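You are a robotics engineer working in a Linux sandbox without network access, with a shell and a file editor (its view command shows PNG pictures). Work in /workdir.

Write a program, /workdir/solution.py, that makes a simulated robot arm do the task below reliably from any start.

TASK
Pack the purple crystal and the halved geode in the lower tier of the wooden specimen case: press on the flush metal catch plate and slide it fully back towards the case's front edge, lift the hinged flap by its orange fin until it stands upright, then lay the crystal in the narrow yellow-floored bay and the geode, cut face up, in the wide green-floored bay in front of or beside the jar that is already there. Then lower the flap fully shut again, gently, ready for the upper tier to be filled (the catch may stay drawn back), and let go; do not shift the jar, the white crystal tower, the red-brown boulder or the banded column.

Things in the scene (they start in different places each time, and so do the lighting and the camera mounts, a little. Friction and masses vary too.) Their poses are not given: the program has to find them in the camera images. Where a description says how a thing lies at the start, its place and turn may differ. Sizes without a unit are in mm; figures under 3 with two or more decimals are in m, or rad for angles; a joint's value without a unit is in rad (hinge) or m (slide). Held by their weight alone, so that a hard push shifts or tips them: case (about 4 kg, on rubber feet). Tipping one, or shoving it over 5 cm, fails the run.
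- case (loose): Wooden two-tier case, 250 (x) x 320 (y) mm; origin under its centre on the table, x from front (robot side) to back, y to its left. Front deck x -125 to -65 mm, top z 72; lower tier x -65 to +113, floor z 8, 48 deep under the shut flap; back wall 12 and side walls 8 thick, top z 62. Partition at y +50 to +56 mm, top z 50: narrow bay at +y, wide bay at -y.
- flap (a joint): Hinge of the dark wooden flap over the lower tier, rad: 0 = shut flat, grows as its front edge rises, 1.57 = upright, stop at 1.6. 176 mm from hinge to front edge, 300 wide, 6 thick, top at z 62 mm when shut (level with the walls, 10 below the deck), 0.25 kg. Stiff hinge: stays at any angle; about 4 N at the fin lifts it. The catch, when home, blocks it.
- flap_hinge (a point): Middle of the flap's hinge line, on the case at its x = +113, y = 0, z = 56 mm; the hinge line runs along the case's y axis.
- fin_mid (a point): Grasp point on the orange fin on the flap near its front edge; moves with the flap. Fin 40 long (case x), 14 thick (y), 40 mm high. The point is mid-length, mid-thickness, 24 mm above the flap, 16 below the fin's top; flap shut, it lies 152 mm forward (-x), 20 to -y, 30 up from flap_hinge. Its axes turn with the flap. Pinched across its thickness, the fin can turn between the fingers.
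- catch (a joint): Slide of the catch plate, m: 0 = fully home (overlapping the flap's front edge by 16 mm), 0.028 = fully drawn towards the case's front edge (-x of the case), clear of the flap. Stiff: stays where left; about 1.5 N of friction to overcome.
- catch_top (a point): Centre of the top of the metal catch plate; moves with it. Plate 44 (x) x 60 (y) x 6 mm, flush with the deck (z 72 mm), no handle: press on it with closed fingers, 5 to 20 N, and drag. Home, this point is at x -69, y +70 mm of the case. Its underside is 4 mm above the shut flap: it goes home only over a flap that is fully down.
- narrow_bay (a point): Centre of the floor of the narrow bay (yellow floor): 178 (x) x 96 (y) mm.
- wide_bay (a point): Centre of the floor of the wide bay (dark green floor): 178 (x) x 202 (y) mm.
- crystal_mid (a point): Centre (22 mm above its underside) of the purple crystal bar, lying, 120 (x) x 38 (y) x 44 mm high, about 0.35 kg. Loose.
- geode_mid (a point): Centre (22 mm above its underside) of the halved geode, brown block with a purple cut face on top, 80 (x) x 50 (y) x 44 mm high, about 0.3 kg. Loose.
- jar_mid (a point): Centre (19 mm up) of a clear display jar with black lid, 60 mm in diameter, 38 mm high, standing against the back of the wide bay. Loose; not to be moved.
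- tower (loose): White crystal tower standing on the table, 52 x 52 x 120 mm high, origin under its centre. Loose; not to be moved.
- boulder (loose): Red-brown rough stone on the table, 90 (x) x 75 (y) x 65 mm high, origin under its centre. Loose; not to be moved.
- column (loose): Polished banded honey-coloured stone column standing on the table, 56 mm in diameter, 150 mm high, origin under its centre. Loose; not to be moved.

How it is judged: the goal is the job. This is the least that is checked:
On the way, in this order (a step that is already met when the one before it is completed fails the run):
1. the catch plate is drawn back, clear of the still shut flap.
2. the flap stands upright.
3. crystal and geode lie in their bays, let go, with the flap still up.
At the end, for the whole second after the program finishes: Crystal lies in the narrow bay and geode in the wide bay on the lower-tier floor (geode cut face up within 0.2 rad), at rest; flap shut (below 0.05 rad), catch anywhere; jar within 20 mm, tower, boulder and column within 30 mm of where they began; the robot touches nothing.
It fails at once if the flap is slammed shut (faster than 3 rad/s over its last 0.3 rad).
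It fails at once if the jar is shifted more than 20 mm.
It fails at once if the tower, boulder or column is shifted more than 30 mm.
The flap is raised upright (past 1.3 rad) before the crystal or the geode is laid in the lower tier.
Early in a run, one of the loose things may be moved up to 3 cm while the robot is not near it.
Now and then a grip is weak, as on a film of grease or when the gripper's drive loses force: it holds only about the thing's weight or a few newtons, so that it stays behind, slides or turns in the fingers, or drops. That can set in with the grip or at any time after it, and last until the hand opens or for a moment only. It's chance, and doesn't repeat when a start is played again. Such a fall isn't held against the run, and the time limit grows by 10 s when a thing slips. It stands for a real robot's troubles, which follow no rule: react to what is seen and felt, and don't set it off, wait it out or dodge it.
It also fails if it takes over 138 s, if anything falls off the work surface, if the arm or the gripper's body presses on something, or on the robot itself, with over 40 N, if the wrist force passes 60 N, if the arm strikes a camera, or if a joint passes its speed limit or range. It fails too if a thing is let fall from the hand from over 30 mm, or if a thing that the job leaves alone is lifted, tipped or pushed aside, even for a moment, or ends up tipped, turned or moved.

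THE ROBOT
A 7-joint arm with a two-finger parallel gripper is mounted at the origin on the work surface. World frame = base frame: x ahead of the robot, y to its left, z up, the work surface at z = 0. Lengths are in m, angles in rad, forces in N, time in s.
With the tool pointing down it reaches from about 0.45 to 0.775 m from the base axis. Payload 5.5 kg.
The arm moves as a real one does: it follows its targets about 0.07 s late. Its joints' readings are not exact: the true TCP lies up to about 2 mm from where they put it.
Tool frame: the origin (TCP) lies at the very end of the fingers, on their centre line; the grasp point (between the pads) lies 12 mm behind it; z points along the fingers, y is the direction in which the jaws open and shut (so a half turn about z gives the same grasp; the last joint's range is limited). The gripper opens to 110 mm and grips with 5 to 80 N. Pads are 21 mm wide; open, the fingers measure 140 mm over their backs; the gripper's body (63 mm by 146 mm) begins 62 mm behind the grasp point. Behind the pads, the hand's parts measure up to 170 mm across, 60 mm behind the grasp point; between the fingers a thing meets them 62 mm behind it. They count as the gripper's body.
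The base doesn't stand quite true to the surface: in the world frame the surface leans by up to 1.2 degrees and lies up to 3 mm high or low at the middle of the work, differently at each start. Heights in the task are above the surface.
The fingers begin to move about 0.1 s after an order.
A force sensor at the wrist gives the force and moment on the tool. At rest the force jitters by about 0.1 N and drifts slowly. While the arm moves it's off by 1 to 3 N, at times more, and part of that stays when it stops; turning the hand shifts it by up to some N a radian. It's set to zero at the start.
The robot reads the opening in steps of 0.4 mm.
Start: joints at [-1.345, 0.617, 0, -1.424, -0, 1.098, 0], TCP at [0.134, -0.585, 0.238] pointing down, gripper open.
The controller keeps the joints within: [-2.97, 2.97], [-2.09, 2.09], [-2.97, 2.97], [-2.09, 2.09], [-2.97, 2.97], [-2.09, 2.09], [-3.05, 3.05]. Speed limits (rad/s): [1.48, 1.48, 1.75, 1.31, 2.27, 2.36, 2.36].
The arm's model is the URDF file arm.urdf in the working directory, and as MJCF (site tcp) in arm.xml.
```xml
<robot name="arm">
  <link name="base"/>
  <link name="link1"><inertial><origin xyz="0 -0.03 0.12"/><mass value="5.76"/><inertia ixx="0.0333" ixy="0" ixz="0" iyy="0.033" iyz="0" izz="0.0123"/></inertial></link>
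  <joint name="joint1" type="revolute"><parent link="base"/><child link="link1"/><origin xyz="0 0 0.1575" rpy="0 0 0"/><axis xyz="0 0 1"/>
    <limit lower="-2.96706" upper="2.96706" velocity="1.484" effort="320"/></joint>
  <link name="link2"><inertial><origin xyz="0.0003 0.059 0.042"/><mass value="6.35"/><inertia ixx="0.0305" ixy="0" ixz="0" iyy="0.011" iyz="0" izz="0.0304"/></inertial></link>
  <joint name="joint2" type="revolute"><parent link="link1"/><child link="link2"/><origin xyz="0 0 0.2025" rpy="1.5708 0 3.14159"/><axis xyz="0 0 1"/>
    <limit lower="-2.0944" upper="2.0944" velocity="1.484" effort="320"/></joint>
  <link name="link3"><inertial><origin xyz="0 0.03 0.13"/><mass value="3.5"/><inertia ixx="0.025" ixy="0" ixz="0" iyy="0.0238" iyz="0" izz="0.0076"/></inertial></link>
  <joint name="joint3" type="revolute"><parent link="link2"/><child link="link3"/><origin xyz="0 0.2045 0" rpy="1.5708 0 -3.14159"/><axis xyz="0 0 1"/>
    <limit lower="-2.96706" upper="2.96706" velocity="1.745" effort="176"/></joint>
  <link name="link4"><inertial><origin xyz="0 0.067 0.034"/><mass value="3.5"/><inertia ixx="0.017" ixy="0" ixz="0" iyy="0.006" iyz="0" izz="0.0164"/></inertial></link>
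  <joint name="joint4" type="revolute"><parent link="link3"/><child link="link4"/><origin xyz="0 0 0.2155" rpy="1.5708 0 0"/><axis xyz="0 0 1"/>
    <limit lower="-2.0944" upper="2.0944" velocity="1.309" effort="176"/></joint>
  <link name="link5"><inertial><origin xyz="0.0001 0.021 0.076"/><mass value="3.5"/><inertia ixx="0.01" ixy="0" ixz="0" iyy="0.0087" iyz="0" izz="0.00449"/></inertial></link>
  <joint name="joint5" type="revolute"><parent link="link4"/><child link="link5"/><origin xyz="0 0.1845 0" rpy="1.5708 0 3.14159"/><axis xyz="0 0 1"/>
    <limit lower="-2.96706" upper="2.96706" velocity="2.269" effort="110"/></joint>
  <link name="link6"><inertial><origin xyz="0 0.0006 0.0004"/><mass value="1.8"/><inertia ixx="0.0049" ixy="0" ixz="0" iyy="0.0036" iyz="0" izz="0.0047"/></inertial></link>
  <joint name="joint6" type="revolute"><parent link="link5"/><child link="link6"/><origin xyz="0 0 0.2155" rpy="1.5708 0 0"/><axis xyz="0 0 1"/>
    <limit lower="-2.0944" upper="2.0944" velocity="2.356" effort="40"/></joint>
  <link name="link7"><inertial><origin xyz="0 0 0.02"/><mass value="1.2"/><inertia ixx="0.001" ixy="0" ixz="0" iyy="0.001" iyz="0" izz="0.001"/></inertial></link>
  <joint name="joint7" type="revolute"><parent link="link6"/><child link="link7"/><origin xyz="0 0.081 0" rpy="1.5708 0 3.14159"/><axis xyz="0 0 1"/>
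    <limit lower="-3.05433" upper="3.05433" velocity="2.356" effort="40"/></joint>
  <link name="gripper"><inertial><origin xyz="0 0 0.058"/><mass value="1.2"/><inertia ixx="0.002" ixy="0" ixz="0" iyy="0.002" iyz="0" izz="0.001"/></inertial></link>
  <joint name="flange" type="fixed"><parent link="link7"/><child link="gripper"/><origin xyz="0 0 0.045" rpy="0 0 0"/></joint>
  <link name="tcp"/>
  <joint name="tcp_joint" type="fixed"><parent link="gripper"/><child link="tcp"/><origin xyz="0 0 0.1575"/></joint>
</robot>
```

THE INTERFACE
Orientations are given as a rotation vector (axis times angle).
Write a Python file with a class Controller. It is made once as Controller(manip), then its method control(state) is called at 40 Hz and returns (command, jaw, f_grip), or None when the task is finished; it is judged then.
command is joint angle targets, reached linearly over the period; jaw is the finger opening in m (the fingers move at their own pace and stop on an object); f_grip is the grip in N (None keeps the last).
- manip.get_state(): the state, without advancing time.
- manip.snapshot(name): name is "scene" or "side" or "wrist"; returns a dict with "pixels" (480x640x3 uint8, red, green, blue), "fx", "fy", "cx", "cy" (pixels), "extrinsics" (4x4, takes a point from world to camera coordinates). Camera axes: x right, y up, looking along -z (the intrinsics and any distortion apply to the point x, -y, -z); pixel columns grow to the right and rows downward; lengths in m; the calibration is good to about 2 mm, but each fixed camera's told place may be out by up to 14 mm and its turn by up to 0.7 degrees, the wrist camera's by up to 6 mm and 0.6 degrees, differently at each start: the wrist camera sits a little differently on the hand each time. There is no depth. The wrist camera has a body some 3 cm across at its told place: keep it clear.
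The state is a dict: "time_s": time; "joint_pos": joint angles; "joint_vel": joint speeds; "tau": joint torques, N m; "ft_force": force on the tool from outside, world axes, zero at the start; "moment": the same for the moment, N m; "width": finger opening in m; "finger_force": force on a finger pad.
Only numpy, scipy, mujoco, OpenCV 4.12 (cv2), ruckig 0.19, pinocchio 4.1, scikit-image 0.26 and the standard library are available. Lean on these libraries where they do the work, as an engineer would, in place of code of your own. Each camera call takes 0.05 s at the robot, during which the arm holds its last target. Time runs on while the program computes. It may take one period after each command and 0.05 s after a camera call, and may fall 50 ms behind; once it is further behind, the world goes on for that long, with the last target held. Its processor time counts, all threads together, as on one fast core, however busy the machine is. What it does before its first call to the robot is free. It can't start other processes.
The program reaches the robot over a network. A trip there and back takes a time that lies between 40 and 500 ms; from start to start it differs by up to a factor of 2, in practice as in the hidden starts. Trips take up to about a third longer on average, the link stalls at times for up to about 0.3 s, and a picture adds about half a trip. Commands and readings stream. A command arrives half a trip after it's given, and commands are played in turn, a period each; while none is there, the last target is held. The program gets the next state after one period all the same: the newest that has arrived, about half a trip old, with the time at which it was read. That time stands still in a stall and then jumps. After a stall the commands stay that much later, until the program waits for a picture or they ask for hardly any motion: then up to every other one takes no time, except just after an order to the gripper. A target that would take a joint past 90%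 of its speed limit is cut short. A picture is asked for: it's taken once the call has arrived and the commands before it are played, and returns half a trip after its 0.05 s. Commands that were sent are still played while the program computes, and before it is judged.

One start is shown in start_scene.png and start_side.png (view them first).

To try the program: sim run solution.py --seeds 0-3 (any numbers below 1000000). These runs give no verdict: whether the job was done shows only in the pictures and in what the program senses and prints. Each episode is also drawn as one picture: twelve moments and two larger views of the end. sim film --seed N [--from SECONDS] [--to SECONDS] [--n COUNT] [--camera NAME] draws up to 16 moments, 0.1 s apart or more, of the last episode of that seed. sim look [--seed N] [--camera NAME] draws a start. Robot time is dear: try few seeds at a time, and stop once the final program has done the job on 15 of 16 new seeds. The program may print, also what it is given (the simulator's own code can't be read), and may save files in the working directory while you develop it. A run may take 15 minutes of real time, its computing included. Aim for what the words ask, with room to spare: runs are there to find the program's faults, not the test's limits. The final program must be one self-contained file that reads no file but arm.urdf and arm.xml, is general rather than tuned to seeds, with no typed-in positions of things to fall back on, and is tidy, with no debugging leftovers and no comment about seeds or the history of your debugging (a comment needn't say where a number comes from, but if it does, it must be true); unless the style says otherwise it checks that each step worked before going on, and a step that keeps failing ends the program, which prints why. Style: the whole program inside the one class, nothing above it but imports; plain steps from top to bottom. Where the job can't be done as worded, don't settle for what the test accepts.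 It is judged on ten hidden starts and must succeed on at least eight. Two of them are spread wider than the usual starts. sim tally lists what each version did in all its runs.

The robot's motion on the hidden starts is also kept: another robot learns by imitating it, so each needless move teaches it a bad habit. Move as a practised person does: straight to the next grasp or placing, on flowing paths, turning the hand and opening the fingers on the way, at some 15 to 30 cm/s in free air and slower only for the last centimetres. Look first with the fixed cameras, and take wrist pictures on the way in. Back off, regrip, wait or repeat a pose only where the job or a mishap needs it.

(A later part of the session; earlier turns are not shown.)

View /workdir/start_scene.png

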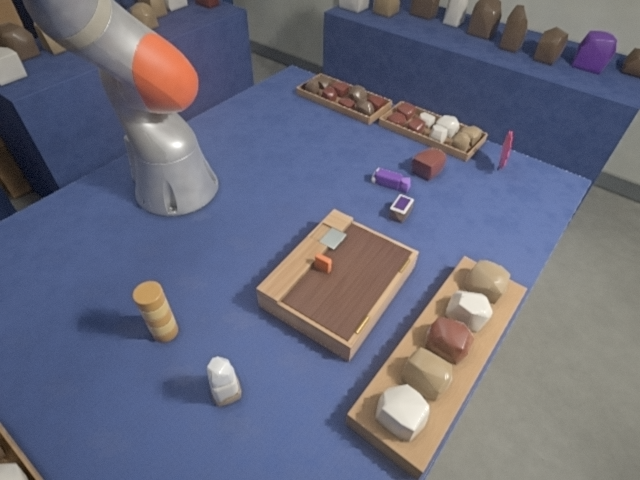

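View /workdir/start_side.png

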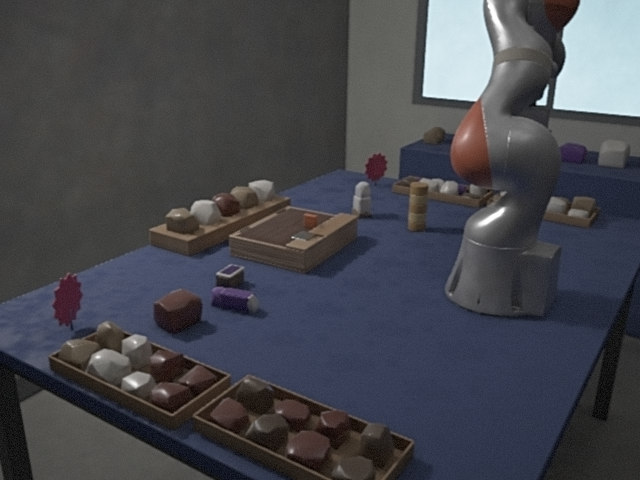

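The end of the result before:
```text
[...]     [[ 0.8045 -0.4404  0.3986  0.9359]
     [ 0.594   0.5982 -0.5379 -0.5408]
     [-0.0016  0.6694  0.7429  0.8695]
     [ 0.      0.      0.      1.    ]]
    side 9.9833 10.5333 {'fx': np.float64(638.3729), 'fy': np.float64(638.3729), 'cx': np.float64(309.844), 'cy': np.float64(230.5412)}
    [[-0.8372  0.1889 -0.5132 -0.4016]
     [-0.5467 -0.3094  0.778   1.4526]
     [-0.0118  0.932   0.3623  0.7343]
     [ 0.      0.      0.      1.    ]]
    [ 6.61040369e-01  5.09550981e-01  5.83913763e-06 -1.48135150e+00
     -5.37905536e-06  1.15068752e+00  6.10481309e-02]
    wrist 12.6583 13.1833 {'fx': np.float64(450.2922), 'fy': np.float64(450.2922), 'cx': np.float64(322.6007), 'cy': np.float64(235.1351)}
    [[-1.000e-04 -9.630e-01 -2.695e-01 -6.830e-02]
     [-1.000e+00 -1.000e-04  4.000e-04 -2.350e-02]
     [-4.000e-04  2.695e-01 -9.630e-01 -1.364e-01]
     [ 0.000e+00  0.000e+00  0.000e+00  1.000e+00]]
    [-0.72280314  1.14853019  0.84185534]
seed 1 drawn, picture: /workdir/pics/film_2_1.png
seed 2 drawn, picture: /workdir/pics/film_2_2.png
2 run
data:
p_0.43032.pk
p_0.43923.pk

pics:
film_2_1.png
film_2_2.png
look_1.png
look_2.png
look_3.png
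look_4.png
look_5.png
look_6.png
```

```bash
cd /workdir; python3 -c "
import cv2,numpy as np,pickle,glob
for k,f in enumerate(sorted(glob.glob('data/p_*'))):
  L=pickle.load(open(f,'rb')); print(L[0].keys())
  im=[L[i]['pixels'][...,::-1] for i in (1,2,3,4,5,8)]
  cv2.imwrite(f'm{k}.png',np.vstack([np.hstack(im[:3]),np.hstack(im[3:])]))"
```

View /workdir/m0.png

View /workdir/m1.png

View /workdir/pics/film_2_1.png

```text
dict_keys(['pixels', 'fx', 'fy', 'cx', 'cy', 'extrinsics', 'name', 'q', 'tcp'])
dict_keys(['pixels', 'fx', 'fy', 'cx', 'cy', 'extrinsics', 'name', 'q', 'tcp'])
```

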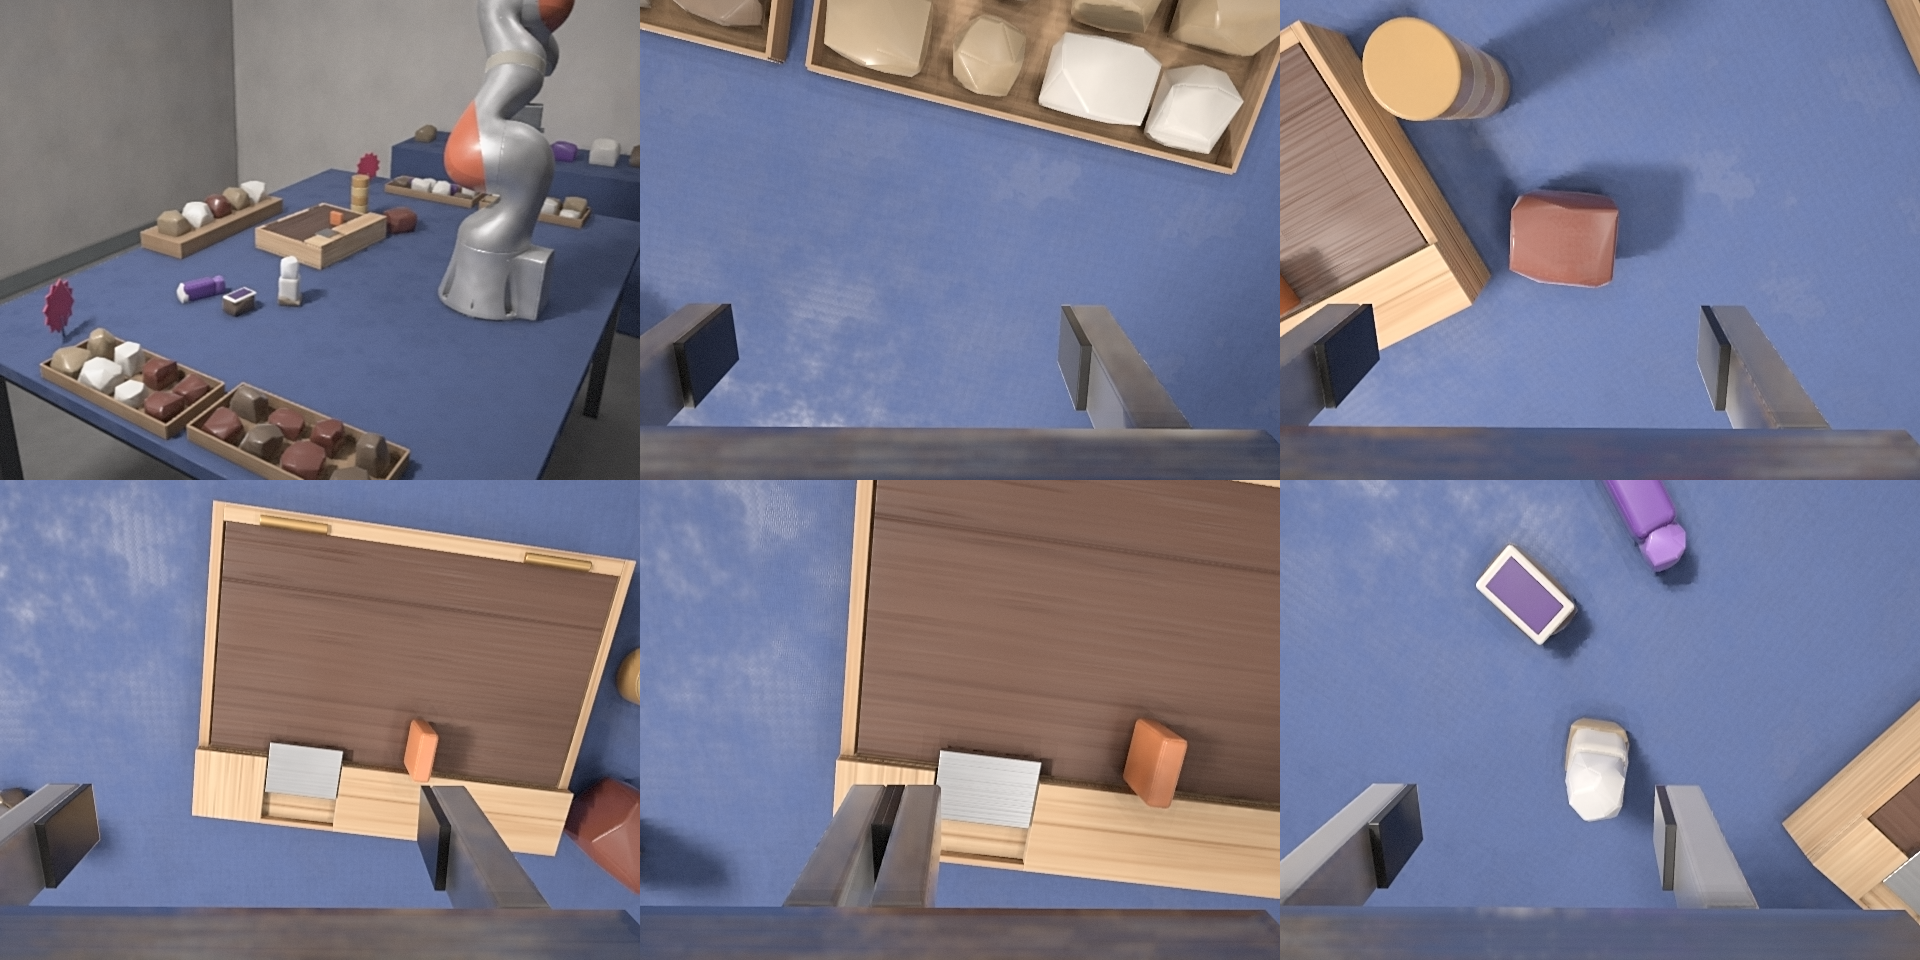

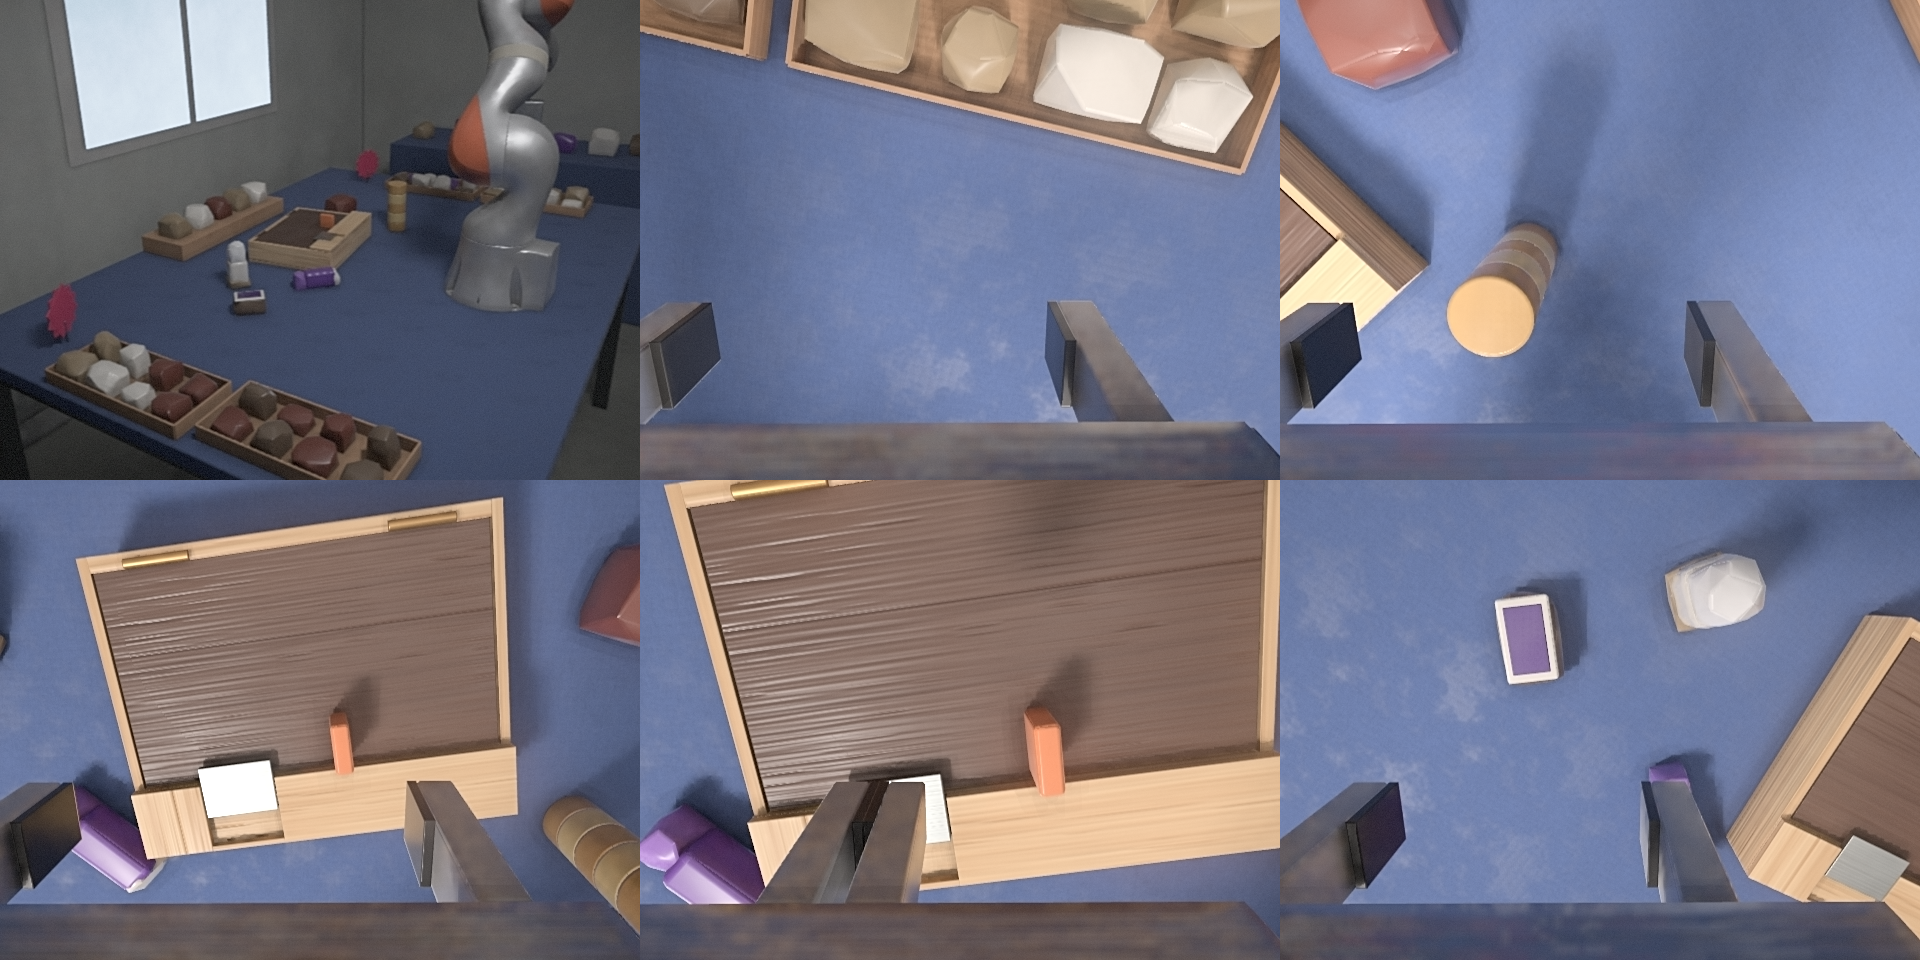

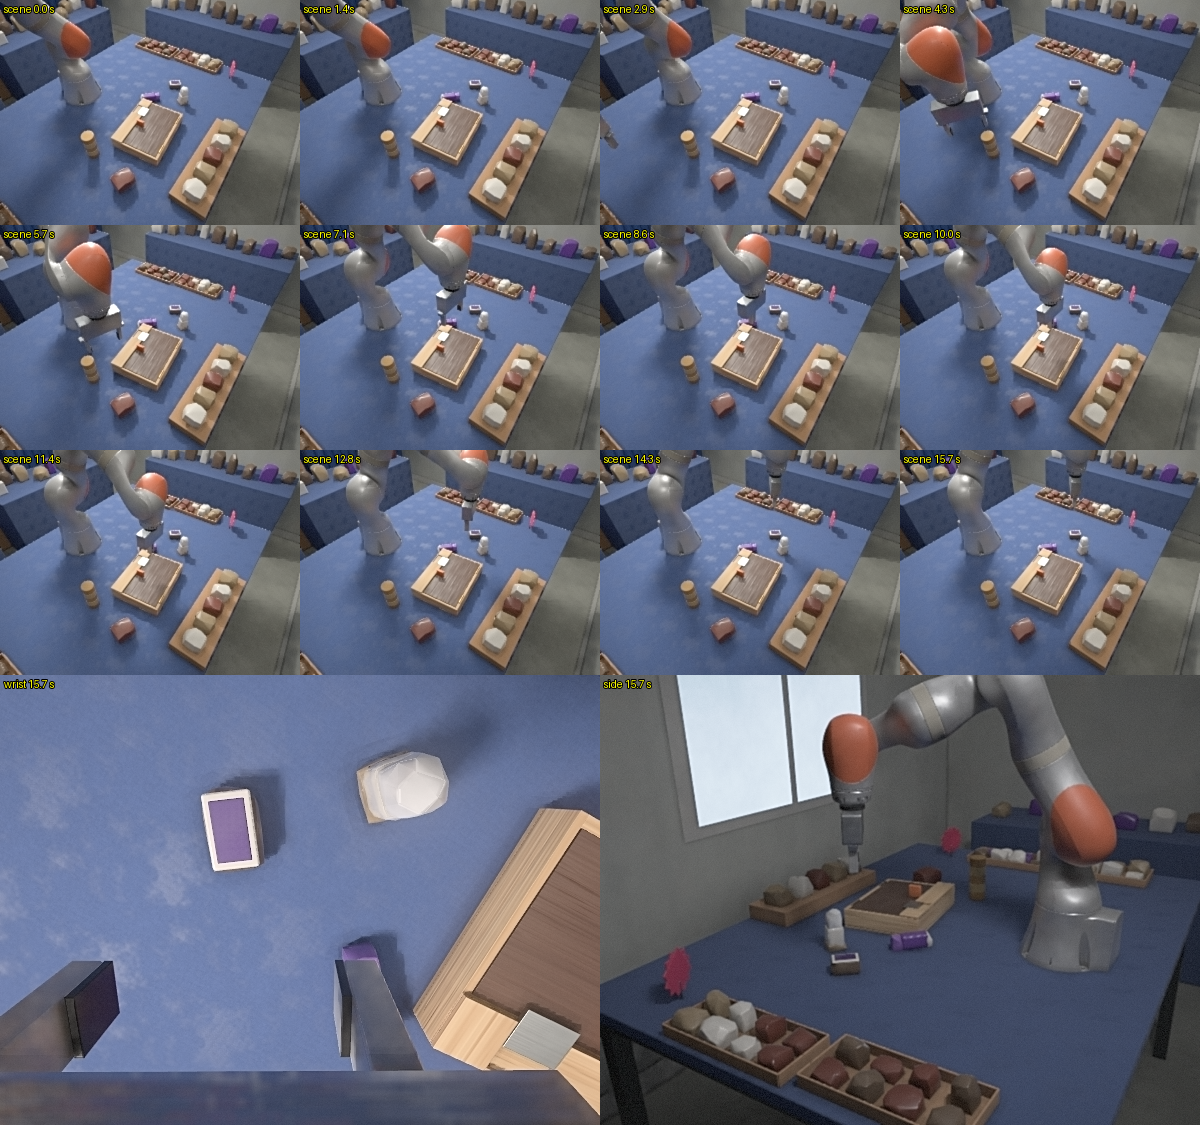

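```bash
cd /workdir; cat > probe2.py <<'E'
import numpy as np, pickle, time
class Controller:
    def __init__(s, manip): s.m=manip
    def control(s,st):
        L={n:dict(s.m.snapshot(n)) for n in('scene','side','wrist')}; L['st']=dict(st)
        f=f'data/s_{time.time():.2f}_{abs(L["scene"]["extrinsics"][0][3]):.5f}.pk'
        pickle.dump(L,open(f,'wb')); print(f, s.m.get_state()['time_s'])
E
time sim run probe2.py --seeds 0-23 > o.txt; grep -E "^seed.*ran|data/" o.txt | paste - - | tee map.txt
```

```text
seed 0: ran (2.79 s)	    data/s_1799217571.06_0.42683.pk 1.3583
seed 1: ran (3.24 s)	    data/s_1799217563.55_0.43923.pk 1.7333
seed 2: ran (2.88 s)	    data/s_1799217563.17_0.43032.pk 1.4
seed 3: ran (3.12 s)	    data/s_1799217569.18_0.42559.pk 1.6167
seed 4: ran (3.01 s)	    data/s_1799217573.97_0.41558.pk 1.5333
seed 5: ran (3.32 s, 0.06 s of it while the program computed)	    data/s_1799217573.65_0.43673.pk 1.8
seed 6: ran (2.76 s)	    data/s_1799217576.99_0.43661.pk 1.3167
seed 7: ran (2.5 s)	    data/s_1799217578.76_0.43716.pk 1.0833
seed 8: ran (3.3 s)	    data/s_1799217585.00_0.41164.pk 1.8167
seed 9: ran (3.36 s, 0.07 s of it while the program computed)	    data/s_1799217582.43_0.45067.pk 1.85
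seed 10: ran (3.0 s, 0.07 s of it while the program computed)	    data/s_1799217587.26_0.46986.pk 1.5417
seed 11: ran (2.59 s)	    data/s_1799217589.29_0.39920.pk 1.175
seed 12: ran (2.63 s)	    data/s_1799217589.42_0.42721.pk 1.1917
seed 13: ran (2.58 s)	    data/s_1799217591.69_0.41522.pk 1.1583
seed 14: ran (3.36 s)	    data/s_1799217593.76_0.44788.pk 1.8417
seed 15: ran (2.95 s)	    data/s_1799217597.14_0.45028.pk 1.4833
seed 16: ran (3.24 s, 0.06 s of it while the program computed)	    data/s_1799217596.37_0.45683.pk 1.7083
seed 17: ran (3.48 s)	    data/s_1799217600.68_0.42266.pk 1.9583
seed 18: ran (3.09 s)	    data/s_1799217601.36_0.42942.pk 1.6083
seed 19: ran (2.68 s)	    data/s_1799217604.86_0.41826.pk 1.25
seed 20: ran (3.54 s)	    data/s_1799217605.58_0.46474.pk 2.0083
seed 21: ran (3.14 s)	    data/s_1799217608.74_0.45256.pk 1.65
seed 22: ran (2.61 s)	    data/s_1799217608.06_0.41775.pk 1.1917
seed 23: ran (3.31 s)	    data/s_1799217611.37_0.39474.pk 1.7833

real	0m55.863s
user	0m0.047s
sys	0m0.025s
```

```bash
cd /workdir; python3 -c "
import re,os
for l in open('map.txt'):
  os.rename(re.search(r'data/\S+',l)[0],'data/start%s.pk'%re.search(r'seed (\d+)',l)[1])
import cv2,numpy as np,pickle
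L=[pickle.load(open(f'data/start{i}.pk','rb')) for i in range(24)]
def mont(ims,n): return np.vstack([np.hstack(ims[i:i+n]) for i in range(0,len(ims),n)])[...,::-1]
cv2.imwrite('m0.png',mont([l['scene']['pixels'][100:480,110:530] for l in L[7:23]],4))
cv2.imwrite('m1.png',mont([l['side']['pixels'][140:380,60:540] for l in L[7:23]],4))
cv2.imwrite('m2.png',mont([cv2.resize(np.hstack([l['wrist']['pixels'][285:445,0:120],l['wrist']['pixels'][285:445,390:550]]),None,fx=2.2,fy=2.2,interpolation=cv2.INTER_CUBIC) for l in L[7:19]],3))
"
```

View /workdir/m0.png

View /workdir/m1.png

View /workdir/m2.png

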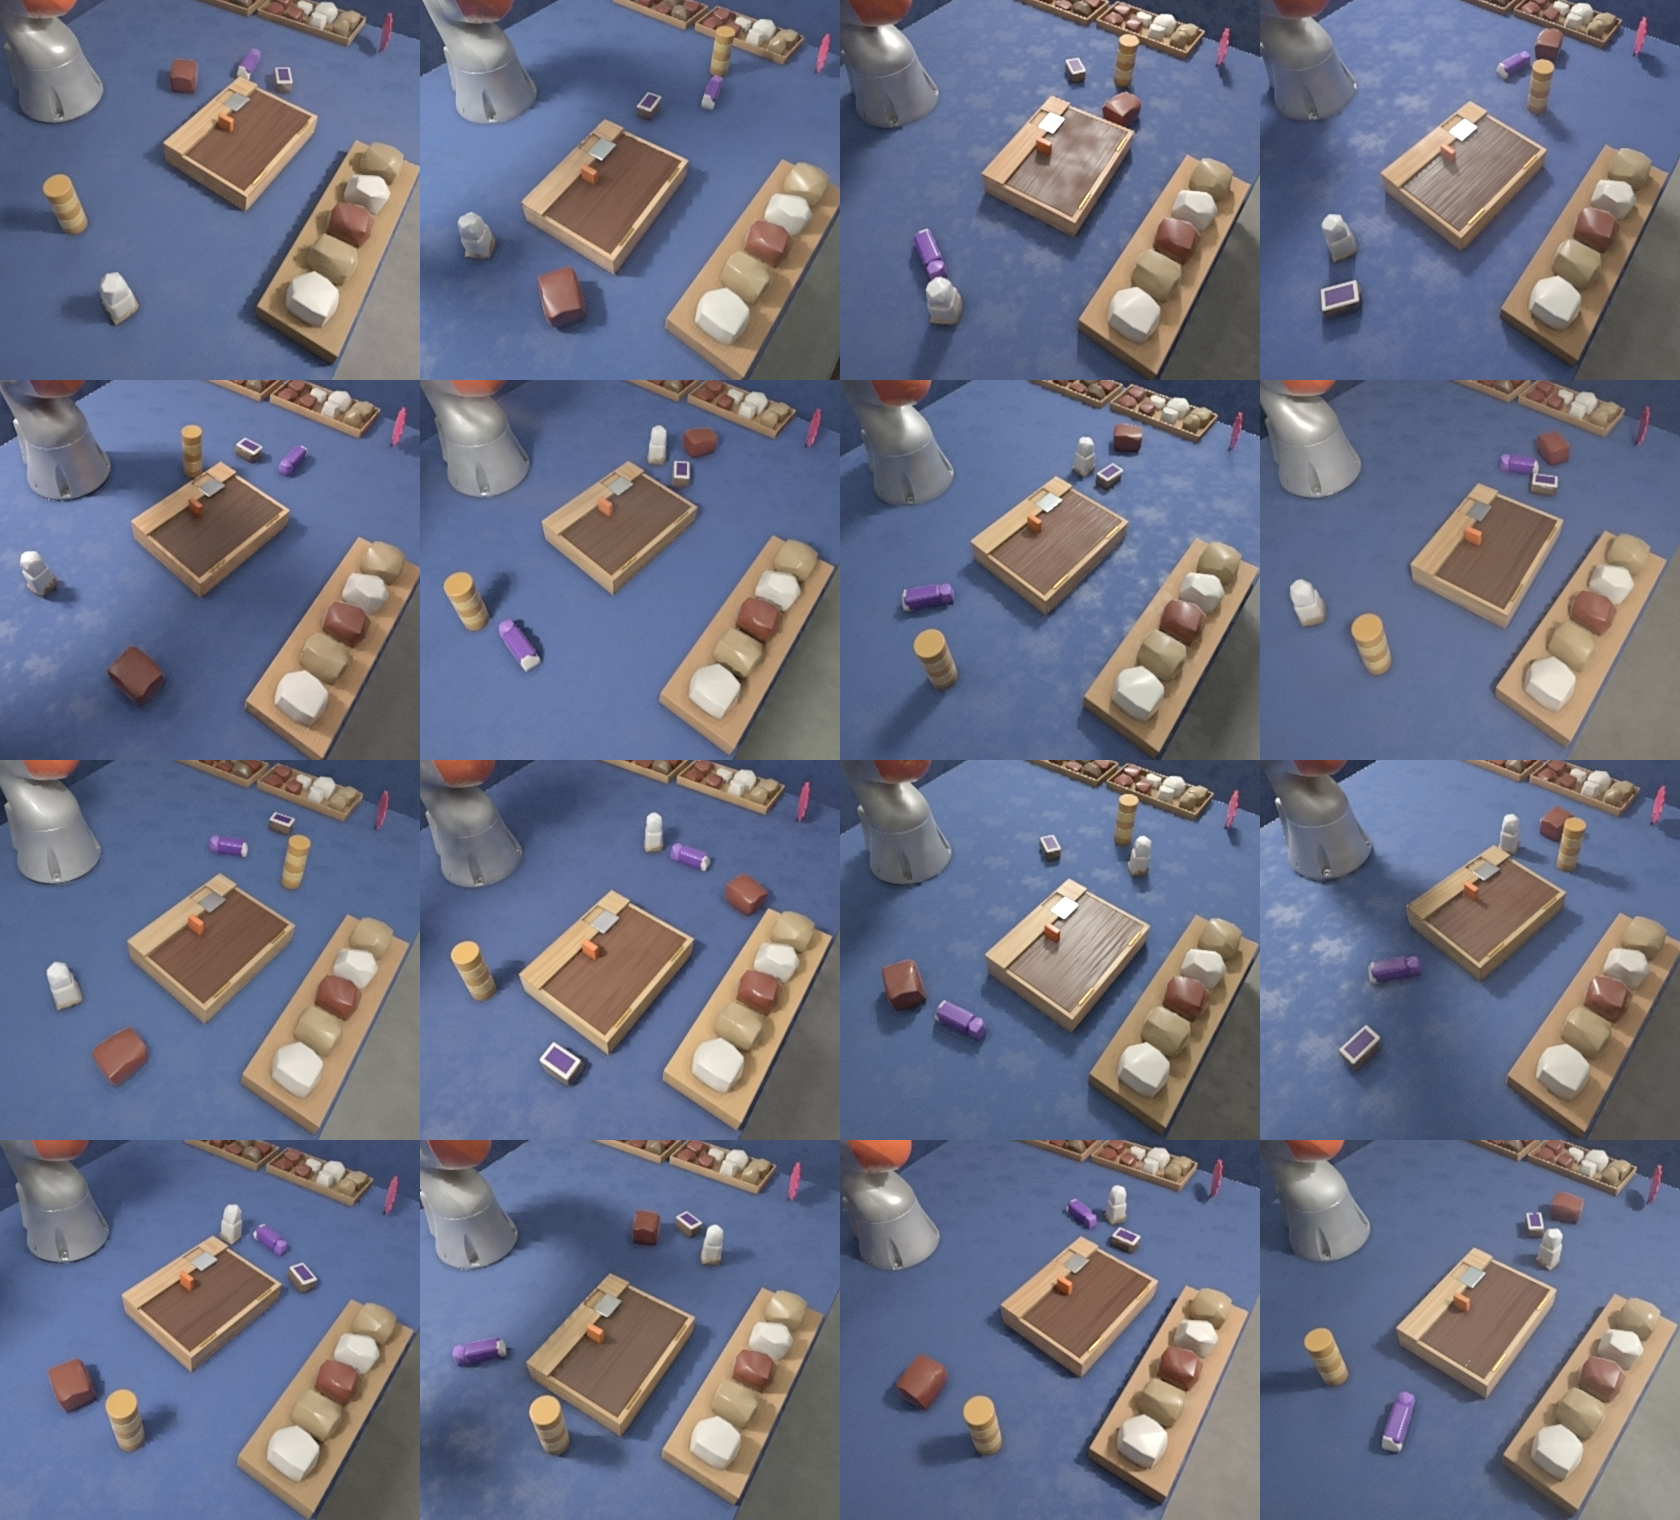

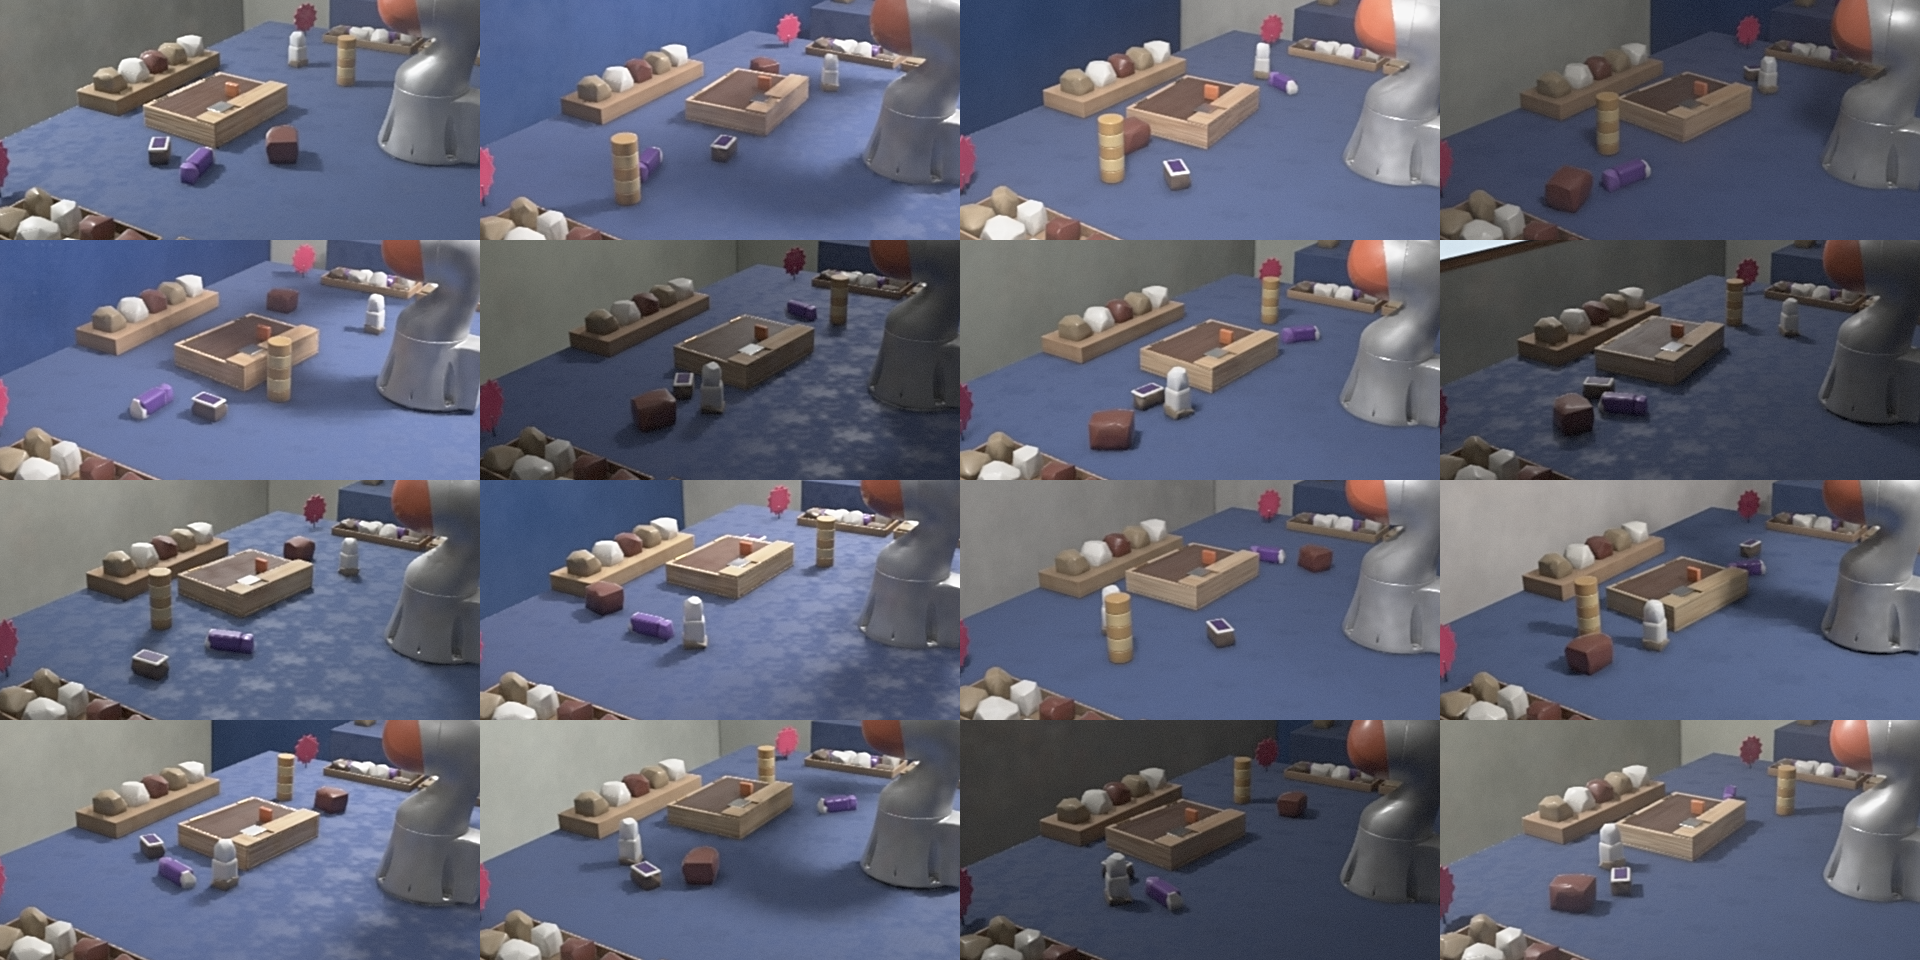

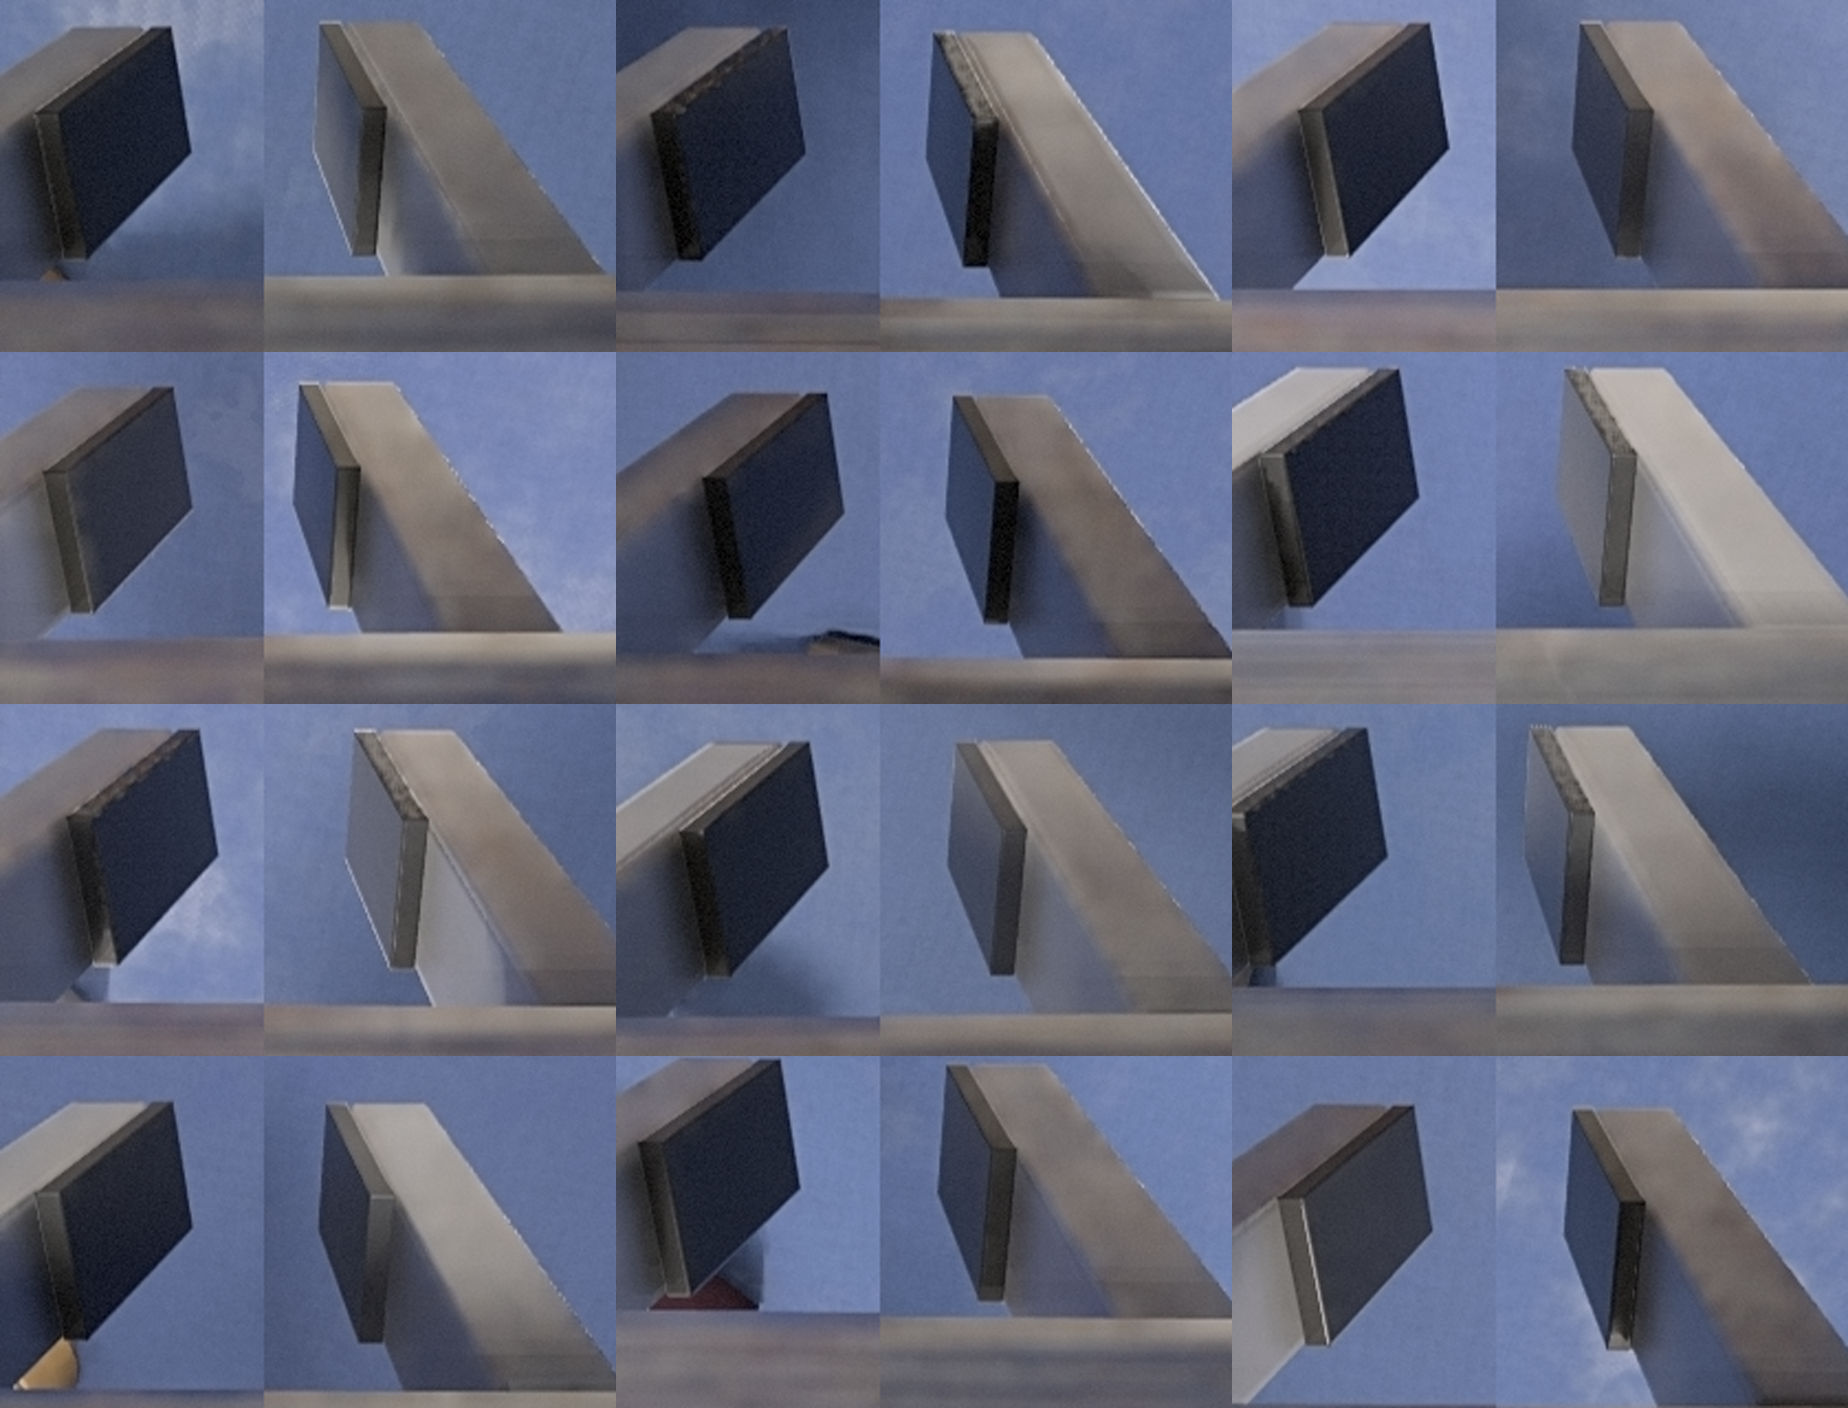

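```bash
cd /workdir; cat > t1.py <<'E'
import cv2,numpy as np,pickle,glob
L=[pickle.load(open(f'data/start{i}.pk','rb')) for i in range(24)]
def proj(v,P):
    c=P@v['extrinsics'][:3,:3].T+v['extrinsics'][:3,3]
    return np.stack([v['cx']+v['fx']*c[...,0]/-c[...,2],v['cy']+v['fy']*c[...,1]/c[...,2]],-1)
X,Y=np.meshgrid(np.arange(1.1,-.1,-.002),np.arange(1,-1,-.002),indexing='ij')
P=np.stack([X,Y,0*X+.02],-1)
o=[cv2.remap(l['scene']['pixels'],proj(l['scene'],P).astype('f4'),None,1) for l in L]
mx=np.max([(i[...,0].astype(int)-i[...,2]) for i in o],0)
a=np.mean(o,0).astype('u1'); b=cv2.cvtColor(np.clip(mx*2+100,0,255).astype('u1'),cv2.COLOR_GRAY2RGB)
for im in(a,b):
    for r in(.45,.775): cv2.circle(im,(500,550),int(r*500),(0,255,0))
    for x in np.arange(0,1.1,.1): cv2.putText(im,f'{x:.1f}',(0,int(550-x*500)),0,.4,(255,255,0))
    for y in np.arange(-.9,1,.1): cv2.putText(im,f'{y:.1f}',(int(500-y*500)-10,590),0,.4,(255,255,0))
cv2.imwrite('m0.png',np.vstack([a,b])[...,::-1])
# chroma histograms
out=[]
Pw=[d['pixels'] for f in glob.glob('data/p_*') for d in pickle.load(open(f,'rb')) if d['name']=='wrist']
for ims in([l['scene']['pixels'][140:440,150:460] for l in L],[l['side']['pixels'][170:340,150:430] for l in L],Pw):
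    p=np.concatenate([cv2.GaussianBlur(i,(0,0),.8).reshape(-1,3) for i in ims]).astype(float); g=np.log(p+8)
    u=np.clip(((g[:,0]-g[:,1])*300+250).astype(int),0,599); v=np.clip((300-(g[:,2]-g[:,1])*300).astype(int),0,599)
    n=np.zeros((600,600));s=np.zeros((600,600,3));np.add.at(n,(v,u),1);np.add.at(s,(v,u),p)
    n=cv2.blur(n,(3,3));s=cv2.blur(s,(3,3))
    im=(s/np.maximum(s.max(2,keepdims=True),1e-6)*np.clip(np.log(1+n*3)/4,0,1)[...,None]*255).astype('u1')
    for k in np.arange(-.8,1.1,.2):
        cv2.line(im,(int(250+k*300),0),(int(250+k*300),599),(70,70,70));cv2.line(im,(0,int(300-k*300)),(599,int(300-k*300)),(70,70,70))
        cv2.putText(im,f'{k:.1f}',(int(250+k*300),595),0,.4,(255,255,0));cv2.putText(im,f'{k:.1f}',(0,int(300-k*300)),0,.4,(255,255,0))
    out.append(im)
cv2.imwrite('m1.png',np.hstack(out)[...,::-1])
# finger points, back-projected
v=L[7]['wrist']
E
python3 t1.py
```

View /workdir/m0.png

View /workdir/m1.png

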